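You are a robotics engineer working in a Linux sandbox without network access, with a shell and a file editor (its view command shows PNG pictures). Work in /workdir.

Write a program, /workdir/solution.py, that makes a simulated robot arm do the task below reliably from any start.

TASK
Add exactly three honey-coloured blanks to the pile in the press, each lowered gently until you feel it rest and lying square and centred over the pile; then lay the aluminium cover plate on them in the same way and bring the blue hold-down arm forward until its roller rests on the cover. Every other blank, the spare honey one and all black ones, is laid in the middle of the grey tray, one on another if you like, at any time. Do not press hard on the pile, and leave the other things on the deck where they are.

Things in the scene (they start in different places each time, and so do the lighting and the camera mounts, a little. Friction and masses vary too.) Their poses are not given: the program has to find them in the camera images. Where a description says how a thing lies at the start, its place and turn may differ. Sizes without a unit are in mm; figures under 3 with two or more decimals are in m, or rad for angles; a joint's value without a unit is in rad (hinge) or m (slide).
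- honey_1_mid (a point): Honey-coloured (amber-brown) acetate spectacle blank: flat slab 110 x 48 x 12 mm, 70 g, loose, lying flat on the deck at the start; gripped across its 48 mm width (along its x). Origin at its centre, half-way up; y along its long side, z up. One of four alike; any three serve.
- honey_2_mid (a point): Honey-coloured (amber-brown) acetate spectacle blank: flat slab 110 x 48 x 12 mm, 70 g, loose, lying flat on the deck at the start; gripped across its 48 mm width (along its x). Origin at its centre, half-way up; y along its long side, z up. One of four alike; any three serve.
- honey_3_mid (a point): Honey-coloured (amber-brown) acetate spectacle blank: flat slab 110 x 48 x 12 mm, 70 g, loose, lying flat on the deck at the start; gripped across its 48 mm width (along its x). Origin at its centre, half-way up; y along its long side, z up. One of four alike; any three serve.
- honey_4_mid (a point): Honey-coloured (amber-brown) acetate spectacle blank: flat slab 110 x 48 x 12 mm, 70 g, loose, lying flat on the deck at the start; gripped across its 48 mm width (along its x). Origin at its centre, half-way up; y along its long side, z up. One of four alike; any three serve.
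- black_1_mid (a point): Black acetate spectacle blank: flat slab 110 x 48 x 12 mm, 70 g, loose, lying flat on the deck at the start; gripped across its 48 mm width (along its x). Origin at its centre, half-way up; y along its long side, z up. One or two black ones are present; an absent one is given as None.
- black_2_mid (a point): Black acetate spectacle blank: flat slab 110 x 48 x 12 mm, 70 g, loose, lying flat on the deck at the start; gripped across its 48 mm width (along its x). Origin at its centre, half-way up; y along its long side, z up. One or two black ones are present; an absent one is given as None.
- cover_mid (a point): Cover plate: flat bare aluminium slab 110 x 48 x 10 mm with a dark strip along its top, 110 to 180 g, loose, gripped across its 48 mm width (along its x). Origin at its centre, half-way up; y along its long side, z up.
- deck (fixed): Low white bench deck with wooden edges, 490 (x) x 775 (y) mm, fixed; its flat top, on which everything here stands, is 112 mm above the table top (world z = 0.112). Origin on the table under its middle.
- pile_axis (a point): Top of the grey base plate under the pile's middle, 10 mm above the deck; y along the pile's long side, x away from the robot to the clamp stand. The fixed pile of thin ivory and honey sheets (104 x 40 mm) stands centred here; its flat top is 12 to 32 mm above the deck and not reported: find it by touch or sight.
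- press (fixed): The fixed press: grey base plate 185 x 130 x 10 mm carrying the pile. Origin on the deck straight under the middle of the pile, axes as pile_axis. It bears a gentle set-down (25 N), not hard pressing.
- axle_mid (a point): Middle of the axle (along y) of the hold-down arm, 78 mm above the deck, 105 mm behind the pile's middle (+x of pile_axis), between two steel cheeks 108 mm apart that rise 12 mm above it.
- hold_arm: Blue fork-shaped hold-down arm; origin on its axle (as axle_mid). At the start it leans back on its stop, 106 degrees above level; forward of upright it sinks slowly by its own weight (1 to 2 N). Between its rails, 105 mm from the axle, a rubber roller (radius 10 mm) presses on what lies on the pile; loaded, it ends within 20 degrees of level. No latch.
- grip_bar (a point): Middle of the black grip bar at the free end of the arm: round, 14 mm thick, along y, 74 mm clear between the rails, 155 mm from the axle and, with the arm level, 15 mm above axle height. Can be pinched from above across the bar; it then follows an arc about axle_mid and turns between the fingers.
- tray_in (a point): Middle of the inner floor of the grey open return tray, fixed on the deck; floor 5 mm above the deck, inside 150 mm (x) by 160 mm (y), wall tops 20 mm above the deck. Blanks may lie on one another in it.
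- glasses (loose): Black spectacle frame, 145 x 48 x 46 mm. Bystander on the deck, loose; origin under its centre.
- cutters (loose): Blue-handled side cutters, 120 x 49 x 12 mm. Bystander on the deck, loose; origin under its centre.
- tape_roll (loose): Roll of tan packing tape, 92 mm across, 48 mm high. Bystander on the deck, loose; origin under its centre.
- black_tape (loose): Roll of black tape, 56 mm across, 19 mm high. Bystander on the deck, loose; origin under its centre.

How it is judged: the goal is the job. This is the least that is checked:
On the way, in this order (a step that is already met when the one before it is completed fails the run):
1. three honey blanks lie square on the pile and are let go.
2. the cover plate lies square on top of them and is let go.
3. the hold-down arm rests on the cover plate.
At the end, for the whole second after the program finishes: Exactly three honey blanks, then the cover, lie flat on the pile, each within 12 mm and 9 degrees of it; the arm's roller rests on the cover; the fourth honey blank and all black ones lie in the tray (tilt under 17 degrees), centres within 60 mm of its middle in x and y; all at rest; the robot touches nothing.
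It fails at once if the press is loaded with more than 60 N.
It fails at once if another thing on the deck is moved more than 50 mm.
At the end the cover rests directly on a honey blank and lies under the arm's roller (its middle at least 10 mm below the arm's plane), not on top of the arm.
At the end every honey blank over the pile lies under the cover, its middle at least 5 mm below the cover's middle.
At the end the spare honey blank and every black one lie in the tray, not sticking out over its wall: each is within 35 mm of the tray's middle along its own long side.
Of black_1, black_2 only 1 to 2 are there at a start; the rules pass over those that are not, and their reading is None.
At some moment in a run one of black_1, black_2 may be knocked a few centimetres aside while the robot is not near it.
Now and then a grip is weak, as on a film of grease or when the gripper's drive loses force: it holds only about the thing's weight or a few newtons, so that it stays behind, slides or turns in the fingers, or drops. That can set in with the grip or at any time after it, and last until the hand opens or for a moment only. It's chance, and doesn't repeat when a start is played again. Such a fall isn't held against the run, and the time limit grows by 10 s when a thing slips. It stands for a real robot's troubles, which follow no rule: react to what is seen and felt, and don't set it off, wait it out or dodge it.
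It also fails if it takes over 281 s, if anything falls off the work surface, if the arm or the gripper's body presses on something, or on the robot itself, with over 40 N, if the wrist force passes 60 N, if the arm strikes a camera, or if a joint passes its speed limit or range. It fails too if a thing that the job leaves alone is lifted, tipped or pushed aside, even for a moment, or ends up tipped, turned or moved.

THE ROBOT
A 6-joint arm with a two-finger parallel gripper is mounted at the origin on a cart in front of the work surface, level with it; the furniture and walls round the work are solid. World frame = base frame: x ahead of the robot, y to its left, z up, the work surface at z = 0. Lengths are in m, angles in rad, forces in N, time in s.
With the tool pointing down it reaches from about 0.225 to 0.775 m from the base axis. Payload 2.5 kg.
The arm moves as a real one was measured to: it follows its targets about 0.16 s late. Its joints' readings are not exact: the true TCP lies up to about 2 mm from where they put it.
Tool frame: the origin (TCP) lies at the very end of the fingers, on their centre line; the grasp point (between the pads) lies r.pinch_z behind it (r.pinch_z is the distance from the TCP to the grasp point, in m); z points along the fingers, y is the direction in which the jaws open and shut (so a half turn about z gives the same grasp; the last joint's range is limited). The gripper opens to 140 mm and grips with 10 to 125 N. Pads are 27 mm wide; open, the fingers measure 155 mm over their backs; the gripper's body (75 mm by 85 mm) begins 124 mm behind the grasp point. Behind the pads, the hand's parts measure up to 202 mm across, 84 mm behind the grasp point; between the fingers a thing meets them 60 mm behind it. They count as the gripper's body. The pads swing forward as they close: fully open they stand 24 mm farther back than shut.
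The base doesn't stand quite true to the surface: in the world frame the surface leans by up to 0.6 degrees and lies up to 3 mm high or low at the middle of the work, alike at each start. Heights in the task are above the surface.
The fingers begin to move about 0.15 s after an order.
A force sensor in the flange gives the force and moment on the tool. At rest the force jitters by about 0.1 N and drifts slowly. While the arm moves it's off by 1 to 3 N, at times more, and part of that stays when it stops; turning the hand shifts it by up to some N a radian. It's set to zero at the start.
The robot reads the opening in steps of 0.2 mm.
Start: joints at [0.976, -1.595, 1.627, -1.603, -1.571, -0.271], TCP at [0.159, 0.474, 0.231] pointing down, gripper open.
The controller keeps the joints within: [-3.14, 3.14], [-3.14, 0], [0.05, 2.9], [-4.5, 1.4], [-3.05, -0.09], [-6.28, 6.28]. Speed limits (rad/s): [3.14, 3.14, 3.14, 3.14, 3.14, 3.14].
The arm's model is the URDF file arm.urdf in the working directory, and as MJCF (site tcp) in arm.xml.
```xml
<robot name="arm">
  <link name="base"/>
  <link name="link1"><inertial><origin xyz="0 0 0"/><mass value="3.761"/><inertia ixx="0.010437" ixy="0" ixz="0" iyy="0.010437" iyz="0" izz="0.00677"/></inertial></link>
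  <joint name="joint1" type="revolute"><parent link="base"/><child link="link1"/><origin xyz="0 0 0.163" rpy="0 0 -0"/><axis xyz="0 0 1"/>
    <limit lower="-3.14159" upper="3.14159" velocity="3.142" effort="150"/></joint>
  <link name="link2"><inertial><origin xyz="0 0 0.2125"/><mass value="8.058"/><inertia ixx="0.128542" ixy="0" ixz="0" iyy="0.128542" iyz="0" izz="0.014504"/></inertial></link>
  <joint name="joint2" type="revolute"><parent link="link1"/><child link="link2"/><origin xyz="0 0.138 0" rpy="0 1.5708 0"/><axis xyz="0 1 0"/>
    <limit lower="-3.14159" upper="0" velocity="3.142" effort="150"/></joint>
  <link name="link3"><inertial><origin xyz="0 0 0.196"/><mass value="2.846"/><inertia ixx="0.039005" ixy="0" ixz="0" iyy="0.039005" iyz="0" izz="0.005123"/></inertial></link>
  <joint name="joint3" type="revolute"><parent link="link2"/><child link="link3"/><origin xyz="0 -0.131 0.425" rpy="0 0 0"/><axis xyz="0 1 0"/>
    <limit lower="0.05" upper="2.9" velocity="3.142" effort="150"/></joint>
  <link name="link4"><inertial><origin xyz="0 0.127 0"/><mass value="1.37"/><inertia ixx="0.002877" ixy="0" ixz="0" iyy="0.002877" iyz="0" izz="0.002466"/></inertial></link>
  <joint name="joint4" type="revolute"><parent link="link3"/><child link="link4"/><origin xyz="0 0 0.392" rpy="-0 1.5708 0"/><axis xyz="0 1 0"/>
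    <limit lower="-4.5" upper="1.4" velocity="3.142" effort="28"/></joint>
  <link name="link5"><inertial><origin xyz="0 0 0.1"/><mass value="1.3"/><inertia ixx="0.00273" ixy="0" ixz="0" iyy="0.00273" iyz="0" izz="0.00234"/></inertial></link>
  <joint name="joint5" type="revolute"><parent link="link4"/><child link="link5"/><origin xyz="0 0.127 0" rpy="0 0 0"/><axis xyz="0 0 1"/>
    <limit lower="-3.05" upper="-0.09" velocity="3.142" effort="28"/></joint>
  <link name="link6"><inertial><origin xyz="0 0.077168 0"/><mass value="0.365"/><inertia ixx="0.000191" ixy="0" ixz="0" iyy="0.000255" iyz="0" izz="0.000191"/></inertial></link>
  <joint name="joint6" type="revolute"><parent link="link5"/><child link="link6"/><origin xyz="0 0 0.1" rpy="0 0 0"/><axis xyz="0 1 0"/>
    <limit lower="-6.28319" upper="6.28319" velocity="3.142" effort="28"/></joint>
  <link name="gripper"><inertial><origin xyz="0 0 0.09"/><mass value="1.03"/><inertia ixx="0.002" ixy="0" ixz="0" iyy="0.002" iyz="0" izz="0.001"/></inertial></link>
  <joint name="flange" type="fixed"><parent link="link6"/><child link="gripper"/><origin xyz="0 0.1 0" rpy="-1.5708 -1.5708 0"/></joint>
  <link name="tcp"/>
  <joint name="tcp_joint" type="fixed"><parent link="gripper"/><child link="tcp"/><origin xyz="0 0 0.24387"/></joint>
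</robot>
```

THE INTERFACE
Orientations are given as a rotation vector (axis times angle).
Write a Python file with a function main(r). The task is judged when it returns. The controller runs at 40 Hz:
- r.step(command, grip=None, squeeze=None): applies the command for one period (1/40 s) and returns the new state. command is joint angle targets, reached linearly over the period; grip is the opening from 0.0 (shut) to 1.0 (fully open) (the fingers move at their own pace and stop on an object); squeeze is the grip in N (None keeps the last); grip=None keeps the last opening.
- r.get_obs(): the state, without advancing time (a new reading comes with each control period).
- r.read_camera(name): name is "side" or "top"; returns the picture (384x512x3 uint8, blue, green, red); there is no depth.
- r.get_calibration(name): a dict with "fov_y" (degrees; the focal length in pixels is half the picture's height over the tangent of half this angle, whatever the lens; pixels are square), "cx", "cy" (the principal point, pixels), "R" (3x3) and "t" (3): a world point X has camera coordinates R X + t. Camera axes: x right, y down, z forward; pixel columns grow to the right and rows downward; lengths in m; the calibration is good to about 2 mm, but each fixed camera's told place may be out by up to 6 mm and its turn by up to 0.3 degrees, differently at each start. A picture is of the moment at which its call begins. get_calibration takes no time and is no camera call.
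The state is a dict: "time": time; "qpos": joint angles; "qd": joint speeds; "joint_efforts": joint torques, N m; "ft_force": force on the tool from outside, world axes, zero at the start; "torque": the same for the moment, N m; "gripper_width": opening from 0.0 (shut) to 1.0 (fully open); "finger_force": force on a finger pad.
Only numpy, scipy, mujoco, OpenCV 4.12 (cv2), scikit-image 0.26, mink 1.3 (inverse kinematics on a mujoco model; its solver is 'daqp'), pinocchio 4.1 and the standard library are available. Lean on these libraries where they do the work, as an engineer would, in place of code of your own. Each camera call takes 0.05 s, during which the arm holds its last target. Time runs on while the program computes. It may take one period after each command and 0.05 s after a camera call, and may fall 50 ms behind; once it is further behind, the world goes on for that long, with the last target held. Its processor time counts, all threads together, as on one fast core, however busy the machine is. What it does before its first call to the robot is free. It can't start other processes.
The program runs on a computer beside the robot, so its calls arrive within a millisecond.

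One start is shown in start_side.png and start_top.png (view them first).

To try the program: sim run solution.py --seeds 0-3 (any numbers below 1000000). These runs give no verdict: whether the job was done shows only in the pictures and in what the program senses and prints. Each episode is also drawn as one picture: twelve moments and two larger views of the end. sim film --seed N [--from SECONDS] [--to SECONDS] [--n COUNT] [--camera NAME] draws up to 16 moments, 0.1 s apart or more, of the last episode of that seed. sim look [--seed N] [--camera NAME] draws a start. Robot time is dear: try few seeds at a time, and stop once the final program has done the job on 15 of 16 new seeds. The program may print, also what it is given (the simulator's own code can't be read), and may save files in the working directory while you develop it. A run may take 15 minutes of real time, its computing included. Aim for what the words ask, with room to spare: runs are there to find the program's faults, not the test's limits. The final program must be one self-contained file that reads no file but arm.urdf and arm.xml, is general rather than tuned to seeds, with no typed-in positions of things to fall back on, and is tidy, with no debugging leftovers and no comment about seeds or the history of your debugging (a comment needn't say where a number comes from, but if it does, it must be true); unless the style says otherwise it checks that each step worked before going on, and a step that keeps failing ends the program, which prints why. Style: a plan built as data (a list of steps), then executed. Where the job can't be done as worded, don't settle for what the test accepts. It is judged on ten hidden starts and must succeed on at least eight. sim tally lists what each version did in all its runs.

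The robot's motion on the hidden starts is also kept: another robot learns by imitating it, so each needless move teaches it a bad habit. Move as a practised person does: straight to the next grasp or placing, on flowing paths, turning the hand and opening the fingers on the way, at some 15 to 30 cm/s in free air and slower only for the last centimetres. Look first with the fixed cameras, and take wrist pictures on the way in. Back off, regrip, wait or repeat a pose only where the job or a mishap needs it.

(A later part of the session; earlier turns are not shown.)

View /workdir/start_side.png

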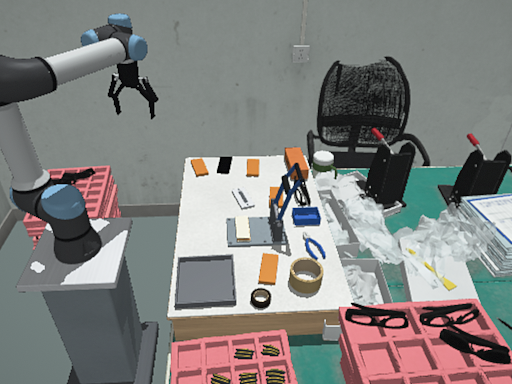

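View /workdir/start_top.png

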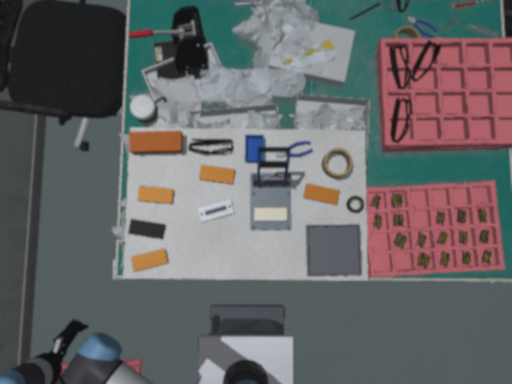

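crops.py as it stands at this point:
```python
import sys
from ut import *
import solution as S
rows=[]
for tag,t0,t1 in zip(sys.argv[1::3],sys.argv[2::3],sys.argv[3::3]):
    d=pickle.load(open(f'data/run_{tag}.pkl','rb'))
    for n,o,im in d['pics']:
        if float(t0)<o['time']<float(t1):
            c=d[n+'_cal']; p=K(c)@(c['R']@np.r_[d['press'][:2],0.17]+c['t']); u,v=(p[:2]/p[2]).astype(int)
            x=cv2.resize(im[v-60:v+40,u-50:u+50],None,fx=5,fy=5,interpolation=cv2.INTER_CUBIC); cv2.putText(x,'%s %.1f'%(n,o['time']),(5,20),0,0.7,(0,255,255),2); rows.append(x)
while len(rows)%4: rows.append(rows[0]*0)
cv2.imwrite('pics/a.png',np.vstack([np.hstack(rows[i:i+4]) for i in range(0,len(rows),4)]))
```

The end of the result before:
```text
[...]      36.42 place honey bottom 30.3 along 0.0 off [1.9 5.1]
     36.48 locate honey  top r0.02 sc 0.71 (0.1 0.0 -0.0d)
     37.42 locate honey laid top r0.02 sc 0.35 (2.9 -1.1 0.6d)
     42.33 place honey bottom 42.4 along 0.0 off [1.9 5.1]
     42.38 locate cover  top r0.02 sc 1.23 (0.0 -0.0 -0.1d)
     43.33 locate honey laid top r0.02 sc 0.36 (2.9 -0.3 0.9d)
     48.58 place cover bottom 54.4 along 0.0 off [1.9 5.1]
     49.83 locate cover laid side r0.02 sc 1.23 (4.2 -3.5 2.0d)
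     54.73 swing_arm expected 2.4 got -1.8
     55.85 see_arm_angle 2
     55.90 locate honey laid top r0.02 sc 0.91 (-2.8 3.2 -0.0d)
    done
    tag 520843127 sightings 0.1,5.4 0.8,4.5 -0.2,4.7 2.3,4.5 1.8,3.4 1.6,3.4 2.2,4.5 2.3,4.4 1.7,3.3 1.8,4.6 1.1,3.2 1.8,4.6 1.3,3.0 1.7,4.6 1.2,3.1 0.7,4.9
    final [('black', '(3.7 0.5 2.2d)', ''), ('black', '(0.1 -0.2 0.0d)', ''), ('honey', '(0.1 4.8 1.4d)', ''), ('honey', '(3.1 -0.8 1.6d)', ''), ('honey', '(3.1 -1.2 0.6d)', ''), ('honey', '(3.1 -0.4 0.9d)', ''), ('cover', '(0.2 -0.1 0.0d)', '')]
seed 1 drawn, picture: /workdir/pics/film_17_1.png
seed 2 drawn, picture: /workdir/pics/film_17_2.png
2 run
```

```bash
cd /workdir; python3 crops.py 528228282 42 60 520843127 49 60
python3 -c "
import pickle,numpy as np
np.set_printoptions(precision=4,suppress=True,linewidth=200)
L=pickle.load(open('data/run_520843127.pkl','rb'))['log']
for a,b,k in((2.8,4.4,2),(34.6,36.7,2),(50.6,55.2,3)):
  for l in L[(L[:,0]>a)&(L[:,0]<b)][::k]: print('%.3f'%l[0],l[[1,5,3,7]],l[9:15].round(2),l[15:].round(1))
  print()
"
```

View /workdir/pics/a.png

View /workdir/pics/film_17_2.png

```text
2.825 [0.4001 0.3998 0.0015 0.0068] [-0.58  0.37 -0.82 -0.02 -0.01  0.01] [74.1  0. ]
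2.875 [0.4001 0.3999 0.0015 0.0045] [-0.03  0.77 -0.64  0.   -0.01 -0.01] [74.1  0. ]
2.925 [0.4001 0.4    0.0015 0.0031] [-0.02  1.19 -0.4  -0.01  0.01  0.  ] [74.1  0. ]
2.975 [0.4001 0.4    0.0015 0.0023] [ 0.34  0.57  0.11 -0.01  0.01  0.02] [74.1  0. ]
3.025 [0.4001 0.4001 0.0015 0.0019] [ 0.44  0.29 -0.31  0.   -0.01 -0.  ] [69.9  0. ]
3.075 [0.4001 0.4001 0.0015 0.0017] [ 0.25  0.27  0.19  0.   -0.01  0.02] [57.8  0. ]
3.125 [0.4001 0.4002 0.0015 0.0017] [-2.65 -0.76 13.33 -0.38  1.    0.04] [46.7 24.1]
3.175 [0.4001 0.4003 0.0015 0.0019] [-0.33  0.28  5.29 -0.1   0.21  0.01] [46.5 25.5]
3.225 [0.4001 0.4003 0.002  0.0019] [-0.52 -0.09  5.36 -0.14  0.28  0.02] [46.5 25.5]
3.275 [0.4001 0.4003 0.0035 0.0019] [ 0.26  0.53  2.52  0.01 -0.04  0.01] [46.5 25.3]
3.325 [0.4001 0.4001 0.0069 0.002 ] [ 0.51  0.28 -0.46 -0.01  0.    0.01] [46.5 25.4]
3.375 [0.4001 0.4    0.0121 0.003 ] [ 0.36  0.45 -0.79 -0.01  0.01  0.01] [47.6  8.5]
3.425 [0.4001 0.3999 0.019  0.0053] [ 0.24  0.14 -1.16 -0.01 -0.02  0.01] [47.8  2. ]
3.475 [0.4002 0.3999 0.0275 0.0091] [-0.16  0.62 -1.18  0.01 -0.02  0.01] [47.8  1.6]
3.525 [0.4004 0.4    0.0355 0.0145] [ 0.7   1.06 -0.96  0.06  0.02  0.01] [44.2  0. ]
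3.575 [0.4008 0.4001 0.0421 0.0211] [ 0.66  1.72 -0.2   0.1   0.04  0.01] [25.9  0. ]
3.625 [0.4013 0.4004 0.0468 0.0282] [-0.06  0.74 -0.37  0.13  0.02  0.02] [5.5 0. ]
3.675 [0.4018 0.4008 0.0498 0.0349] [-0.22  0.53  0.66  0.1   0.    0.01] [0.2 0. ]
3.725 [0.4023 0.4013 0.0516 0.0406] [-0.41  0.87  1.14  0.06 -0.    0.02] [0. 0.]
3.775 [0.4026 0.4018 0.0525 0.045 ] [-0.37  1.54  0.81 -0.04  0.    0.01] [0. 0.]
3.825 [0.4027 0.4021 0.0529 0.0481] [ 0.21  0.72  0.57 -0.09  0.    0.02] [0. 0.]
3.875 [0.4027 0.4024 0.0529 0.0502] [ 0.14  0.38  0.75 -0.11 -0.01  0.  ] [0. 0.]
3.925 [0.4027 0.4026 0.0529 0.0515] [ 0.42  0.64  0.72 -0.1   0.    0.01] [0. 0.]
3.975 [0.4027 0.4027 0.0529 0.0522] [ 0.32  0.78  0.04 -0.08  0.01  0.  ] [0. 0.]
4.025 [0.4027 0.4027 0.0529 0.0525] [ 0.39  0.33 -0.53 -0.04  0.01  0.02] [4. 0.]
4.075 [0.4027 0.4027 0.0538 0.0527] [ 0.93  0.57 -0.23 -0.02 -0.    0.  ] [16.1  0. ]
4.125 [0.4027 0.4027 0.0564 0.053 ] [ 0.24  0.49 -0.07 -0.02  0.01  0.  ] [28.5  0. ]
4.175 [0.4027 0.4026 0.0608 0.0537] [-0.3   0.74 -0.45 -0.01  0.01  0.02] [41.  0.]
4.225 [0.4027 0.4026 0.0669 0.0554] [ 0.47  1.14 -0.89 -0.02 -0.01  0.01] [53.7  0. ]
4.275 [0.4025 0.4025 0.0729 0.0585] [ 0.66  0.73 -0.76 -0.01  0.01  0.02] [65.8  0. ]
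4.325 [0.4001 0.4025 0.0773 0.0629] [ 1.24  0.31 -1.14 -0.04 -0.    0.02] [67.9  0. ]
4.375 [0.3954 0.4022 0.0804 0.0678] [ 0.46  0.2  -0.08 -0.06 -0.09  0.01] [68.  0.]

34.625 [0.4598 0.4833 0.0676 0.0665] [-0.58  1.92 -0.9   0.1   0.15  0.01] [46.5 25.3]
34.675 [0.456  0.4748 0.0681 0.067 ] [-0.27  1.09 -0.9   0.08  0.15  0.02] [46.5 25.3]
34.725 [0.4537 0.4679 0.0687 0.0675] [-0.48  1.03 -0.68  0.04  0.16  0.02] [46.5 25.3]
34.775 [0.4521 0.4625 0.0692 0.068 ] [ 0.02 -0.21 -0.15  0.06  0.14  0.  ] [46.5 25.3]
34.825 [0.4506 0.4587 0.0697 0.0684] [-0.15  0.87 -0.52  0.02  0.1  -0.  ] [46.5 25.3]
34.875 [0.4492 0.4558 0.0698 0.0689] [-0.23 -0.13  0.26 -0.01  0.06  0.01] [46.5 25.3]
34.925 [0.4479 0.4535 0.0695 0.0693] [-0.47  0.39 -0.51 -0.05  0.03  0.01] [46.5 25.3]
34.975 [0.4467 0.4517 0.0686 0.0695] [-0.09  0.45 -0.41 -0.07  0.03 -0.  ] [46.5 25.3]
35.025 [0.4458 0.4501 0.0671 0.0694] [-0.58  0.3  -1.22 -0.1   0.02  0.01] [46.5 25.3]
35.075 [0.4449 0.4487 0.0648 0.0689] [-0.17 -0.54 -1.08 -0.11  0.01  0.02] [46.5 25.3]
35.125 [0.4443 0.4474 0.0615 0.0677] [-0.08  0.14 -1.86 -0.13  0.02  0.02] [46.5 25.3]
35.175 [0.444  0.4464 0.057  0.066 ] [-0.    0.19 -0.97 -0.14  0.01  0.03] [46.5 25.3]
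35.225 [0.444  0.4456 0.051  0.0634] [ 0.91 -0.69  0.38 -0.18  0.03  0.01] [46.5 25.3]
35.275 [0.444  0.445  0.0457 0.0598] [ 0.16 -1.36 -0.01 -0.17  0.03  0.01] [46.5 25.3]
35.325 [0.444  0.4446 0.0417 0.0553] [ 0.06 -0.24 -0.39 -0.12  0.02  0.02] [46.5 25.3]
35.375 [0.444  0.4443 0.0388 0.0505] [-0.37  0.78 -0.17 -0.05  0.    0.  ] [46.5 25.3]
35.425 [0.444  0.4441 0.0373 0.0462] [-0.43  0.68 -0.4  -0.04 -0.    0.01] [46.5 25.3]
35.475 [0.444  0.444  0.0366 0.0427] [-0.31  0.43 -0.88 -0.01 -0.01  0.01] [46.5 25.3]
35.525 [0.444  0.4439 0.0361 0.0401] [-0.5   0.79 -0.71 -0.01  0.01  0.  ] [46.5 25.3]
35.575 [0.444  0.4439 0.0357 0.0384] [-0.07  0.06 -0.73 -0.01  0.01  0.01] [46.5 25.3]
35.625 [0.444  0.4439 0.0352 0.0373] [ 0.3   0.65 -0.63 -0.01 -0.   -0.  ] [46.5 25.3]
35.675 [0.444  0.4439 0.0348 0.0365] [ 0.44  0.81 -0.51 -0.01 -0.    0.01] [46.5 25.3]
35.725 [0.444  0.4439 0.0343 0.0358] [ 0.3   0.3  -0.73 -0.01  0.01  0.  ] [46.5 25.3]
35.775 [0.444  0.4439 0.0339 0.0353] [ 0.76  0.39  0.08 -0.01  0.01  0.02] [46.5 25.3]
35.825 [0.444  0.4439 0.0334 0.0348] [ 0.59  0.29  0.11 -0.    0.01  0.  ] [46.5 25.3]
35.875 [0.444  0.4439 0.033  0.0343] [ 0.4   0.56 -0.25 -0.02  0.    0.01] [46.5 25.3]
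35.925 [0.444  0.4439 0.0325 0.0338] [ 0.37  0.05 -0.44 -0.01 -0.   -0.  ] [46.5 25.3]
35.975 [0.444  0.4439 0.0321 0.0334] [ 0.25  0.47 -0.58 -0.01  0.   -0.  ] [46.5 25.3]
36.025 [0.444  0.4439 0.0316 0.0329] [0.37 0.81 0.17 0.01 0.   0.01] [46.5 25.3]
36.075 [0.444  0.4439 0.0312 0.0325] [ 0.13  0.5  -0.42 -0.01 -0.01  0.01] [46.5 25.3]
36.125 [0.444  0.4439 0.0307 0.032 ] [-0.05  0.46 -0.44  0.    0.01  0.01] [46.5 25.3]
36.175 [0.444  0.4441 0.0318 0.0318] [-2.23  1.64  9.89  0.38  0.87  0.  ] [46.5 26.1]
36.225 [0.444  0.4442 0.0318 0.0318] [-2.3   0.99  9.07  0.35  0.85  0.  ] [46.5 26.1]
36.275 [0.444  0.4442 0.0318 0.0319] [-0.71  0.71  4.33  0.08  0.24  0.01] [46.5 25.7]
36.325 [0.444  0.4441 0.0318 0.0319] [ 0.07  0.4   2.41 -0.06 -0.07  0.  ] [46.5 25.5]
36.375 [0.444  0.4441 0.0318 0.0319] [ 0.09  0.31  1.77 -0.05 -0.1   0.01] [46.5 25.5]
36.425 [0.444  0.444  0.0318 0.0318] [-0.3   0.47  0.1   0.    0.   -0.01] [50.5  0. ]
36.525 [0.444  0.444  0.0327 0.0318] [-0.37  0.34  0.41 -0.01  0.   -0.01] [67.9  0. ]
36.575 [0.444  0.4439 0.0353 0.032 ] [-0.1   0.29 -0.05 -0.01  0.    0.  ] [68.  0.]
36.625 [0.444  0.4439 0.0396 0.0327] [-0.25 -0.03 -0.42  0.   -0.01  0.01] [68.  0.]
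36.675 [0.444  0.4438 0.0456 0.0343] [-0.17  0.19 -0.27 -0.    0.01 -0.  ] [68.  0.]

50.625 [0.6038 0.6038 0.2085 0.2088] [ 0.4   0.37  0.17 -0.   -0.01 -0.01] [29.9  0. ]
50.700 [0.6038 0.6039 0.2085 0.2087] [ 1.06 -0.03  0.08 -0.03 -0.16 -0.13] [13.  13.2]
50.775 [0.6038 0.6039 0.2085 0.2087] [ 0.67  0.38  1.59  0.01 -0.07 -0.1 ] [13.  12.3]
50.850 [0.6025 0.6039 0.2091 0.2087] [ 1.25  0.53  1.44  0.01 -0.16 -0.12] [13.  12.4]
50.925 [0.599  0.6033 0.2103 0.2089] [ 2.16 -0.09  2.11 -0.11 -0.35 -0.1 ] [13.  12.4]
51.000 [0.5935 0.6015 0.2121 0.2096] [ 2.48  0.3   2.78 -0.14 -0.61 -0.08] [13.  12.4]
51.075 [0.5858 0.5979 0.2142 0.2108] [ 3.4   0.12  0.99 -0.1  -0.92 -0.09] [13.  12.4]
51.150 [0.5758 0.5924 0.2164 0.2126] [ 4.75  0.34  3.52 -0.08 -1.34 -0.09] [13.  12.5]
51.225 [0.5643 0.5847 0.218  0.2148] [ 4.05  0.4   4.07 -0.09 -1.34 -0.11] [13.  12.6]
51.300 [0.5527 0.5749 0.2189 0.2168] [ 3.95 -0.1   4.87 -0.08 -1.28 -0.09] [13.  12.5]
51.375 [0.541  0.564  0.2188 0.2182] [ 3.77 -0.56  4.37 -0.07 -1.1  -0.1 ] [13.  12.5]
51.450 [0.5295 0.5526 0.2178 0.2189] [ 1.11  0.13  3.31 -0.09 -0.64 -0.1 ] [13.  12.6]
51.525 [0.518  0.5411 0.216  0.2188] [ 2.32  0.01  1.48 -0.09 -0.72 -0.1 ] [13.  12.4]
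51.600 [0.5066 0.5295 0.2132 0.2178] [ 0.25 -0.05  3.04 -0.06 -0.47 -0.08] [13.  12.6]
51.675 [0.4956 0.5181 0.2096 0.2159] [ 1.49  0.17  2.16 -0.03 -0.52 -0.09] [13.  12.5]
51.750 [0.4848 0.5068 0.2052 0.2131] [ 1.18  1.04  3.76  0.01 -0.26 -0.1 ] [13.  12.6]
51.825 [0.4744 0.4958 0.2001 0.2095] [ 1.58  1.42  1.55 -0.02 -0.36 -0.1 ] [13.  12.6]
51.900 [0.4644 0.485  0.1941 0.2051] [ 0.08  0.99  3.71  0.03 -0.14 -0.1 ] [13.  12.6]
51.975 [0.4548 0.4746 0.1874 0.1999] [ 0.63  1.05  3.9   0.05 -0.22 -0.09] [13.  12.6]
52.050 [0.4458 0.4646 0.18   0.1939] [ 1.21 -0.02  1.5   0.05 -0.35 -0.1 ] [13.  12.6]
52.125 [0.4374 0.4551 0.1719 0.1872] [ 2.54  0.31  2.53  0.09 -0.25 -0.1 ] [13.  12.7]
52.200 [0.4296 0.4462 0.1633 0.1798] [ 1.1   1.04  2.07  0.08 -0.35 -0.1 ] [13.  12.6]
52.275 [0.4225 0.4378 0.154  0.1717] [ 0.1   0.68  0.8   0.13 -0.03 -0.1 ] [13.  12.7]
52.350 [0.4162 0.4301 0.1445 0.163 ] [-0.36  0.61  1.5   0.2   0.08 -0.09] [13.  12.8]
52.425 [0.411  0.423  0.1353 0.1539] [-0.3   0.95 -0.39  0.21 -0.16 -0.1 ] [13.  12.9]
52.500 [0.4069 0.4169 0.1268 0.1446] [ 0.2   1.1   1.26  0.25 -0.18 -0.1 ] [13.  12.9]
52.575 [0.4037 0.4117 0.1191 0.1356] [-0.72  2.    0.81  0.3  -0.12 -0.1 ] [13.  13.1]
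52.650 [0.4013 0.4076 0.1123 0.1272] [-1.06  0.71  1.12  0.36  0.04 -0.11] [13.  13.1]
52.725 [0.3995 0.4043 0.1063 0.1196] [-1.14  0.96  1.03  0.39  0.12 -0.11] [13.  13.2]
52.800 [0.3981 0.4017 0.1014 0.1128] [-1.9   1.29  1.25  0.46  0.37 -0.08] [13.  13.3]
52.875 [0.3972 0.3997 0.0975 0.1069] [-2.17  1.11  1.25  0.47  0.44 -0.11] [13.  13.4]
52.950 [0.3966 0.3983 0.0946 0.1019] [-2.09  1.21  0.69  0.5   0.56 -0.11] [13.  13.4]
53.025 [0.3962 0.3972 0.0929 0.098 ] [-2.04  1.15  0.35  0.51  0.7  -0.11] [13.  13.4]
53.100 [0.3961 0.3965 0.092  0.0952] [-2.66  2.28  0.64  0.54  0.86 -0.11] [13.  13.5]
53.175 [0.3959 0.3961 0.0911 0.0934] [-2.65  1.72  0.67  0.53  0.8  -0.1 ] [13.  13.5]
53.250 [0.3957 0.3958 0.0903 0.0921] [-3.42  1.91  0.54  0.53  0.96 -0.1 ] [13.  13.5]
53.325 [0.3956 0.3956 0.0894 0.0911] [-3.43  2.22  1.64  0.53  0.87 -0.1 ] [13.  13.5]
53.400 [0.3954 0.3954 0.0885 0.0902] [-2.79  1.95  0.7   0.51  0.88 -0.11] [13.  13.5]
53.475 [0.3952 0.3953 0.0877 0.0893] [-3.23  1.51  0.08  0.51  0.91 -0.11] [13.  13.5]
53.550 [0.3951 0.3951 0.0868 0.0884] [-2.92  1.67  0.07  0.5   0.92 -0.1 ] [13.  13.5]
53.625 [0.3949 0.3949 0.0859 0.0875] [-3.82  2.53  0.66  0.46  0.94 -0.1 ] [13.  13.5]
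53.700 [0.3947 0.3948 0.0851 0.0867] [-3.26  1.6   1.22  0.47  0.93 -0.1 ] [13.  13.6]
53.775 [0.3946 0.3946 0.0842 0.0858] [-2.83  2.26  0.44  0.42  0.91 -0.09] [13.  13.6]
53.850 [0.3945 0.3945 0.0833 0.0849] [-3.15  1.7   0.7   0.43  0.93 -0.08] [13.  13.6]
53.925 [0.3943 0.3943 0.0825 0.0841] [-3.1   1.57  1.12  0.4   0.93 -0.1 ] [13.  13.6]
54.000 [0.3942 0.3942 0.0816 0.0832] [-3.31  1.08  0.94  0.39  0.96 -0.09] [13.  13.6]
54.075 [0.3941 0.394  0.0807 0.0823] [-3.52  1.48  0.78  0.39  0.99 -0.11] [13.  13.6]
54.150 [0.394  0.3939 0.0798 0.0814] [-4.03  1.32  0.96  0.36  1.01 -0.12] [13.  13.6]
54.225 [0.3938 0.3937 0.079  0.0806] [-3.59  1.44  0.56  0.36  1.   -0.1 ] [13.  13.6]
54.300 [0.3937 0.3936 0.0781 0.0797] [-3.71  1.14  0.5   0.35  0.97 -0.1 ] [13.  13.6]
54.375 [0.3936 0.3935 0.0772 0.0788] [-3.25  1.2   0.83  0.36  0.97 -0.09] [13.  13.6]
54.450 [0.3935 0.3934 0.0763 0.0779] [-3.21  1.38  0.3   0.33  0.97 -0.09] [13.  13.6]
54.525 [0.3934 0.3933 0.0755 0.0771] [-3.75  1.62  0.68  0.33  1.01 -0.11] [13.  13.6]
54.600 [0.3933 0.3932 0.0746 0.0762] [-3.46  0.94  0.51  0.33  1.02 -0.12] [13.  13.6]
54.675 [0.3932 0.3931 0.0737 0.0753] [-3.79  1.27  3.33  0.41  1.23 -0.11] [13. 14.]
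54.750 [0.3932 0.3931 0.0751 0.0749] [-8.27  3.65 15.43  1.09  2.57 -0.12] [13.  14.9]
54.825 [0.3932 0.3931 0.0751 0.075 ] [-5.82  2.61  8.19  0.7   1.73 -0.1 ] [13.  14.2]
54.900 [0.3932 0.3931 0.0751 0.0751] [ 0.43 -0.07  0.54 -0.07 -0.08  0.01] [17.  0.]
54.975 [0.3932 0.3932 0.077  0.0751] [-0.2   0.08  0.11 -0.01 -0.01  0.01] [31.6  0. ]
55.050 [0.3932 0.3931 0.0827 0.0759] [-0.04  0.51 -0.63 -0.    0.01  0.  ] [31.9  0. ]
55.125 [0.3932 0.3931 0.0922 0.0789] [-0.44  0.31 -1.19 -0.01 -0.    0.01] [31.9  0. ]
```

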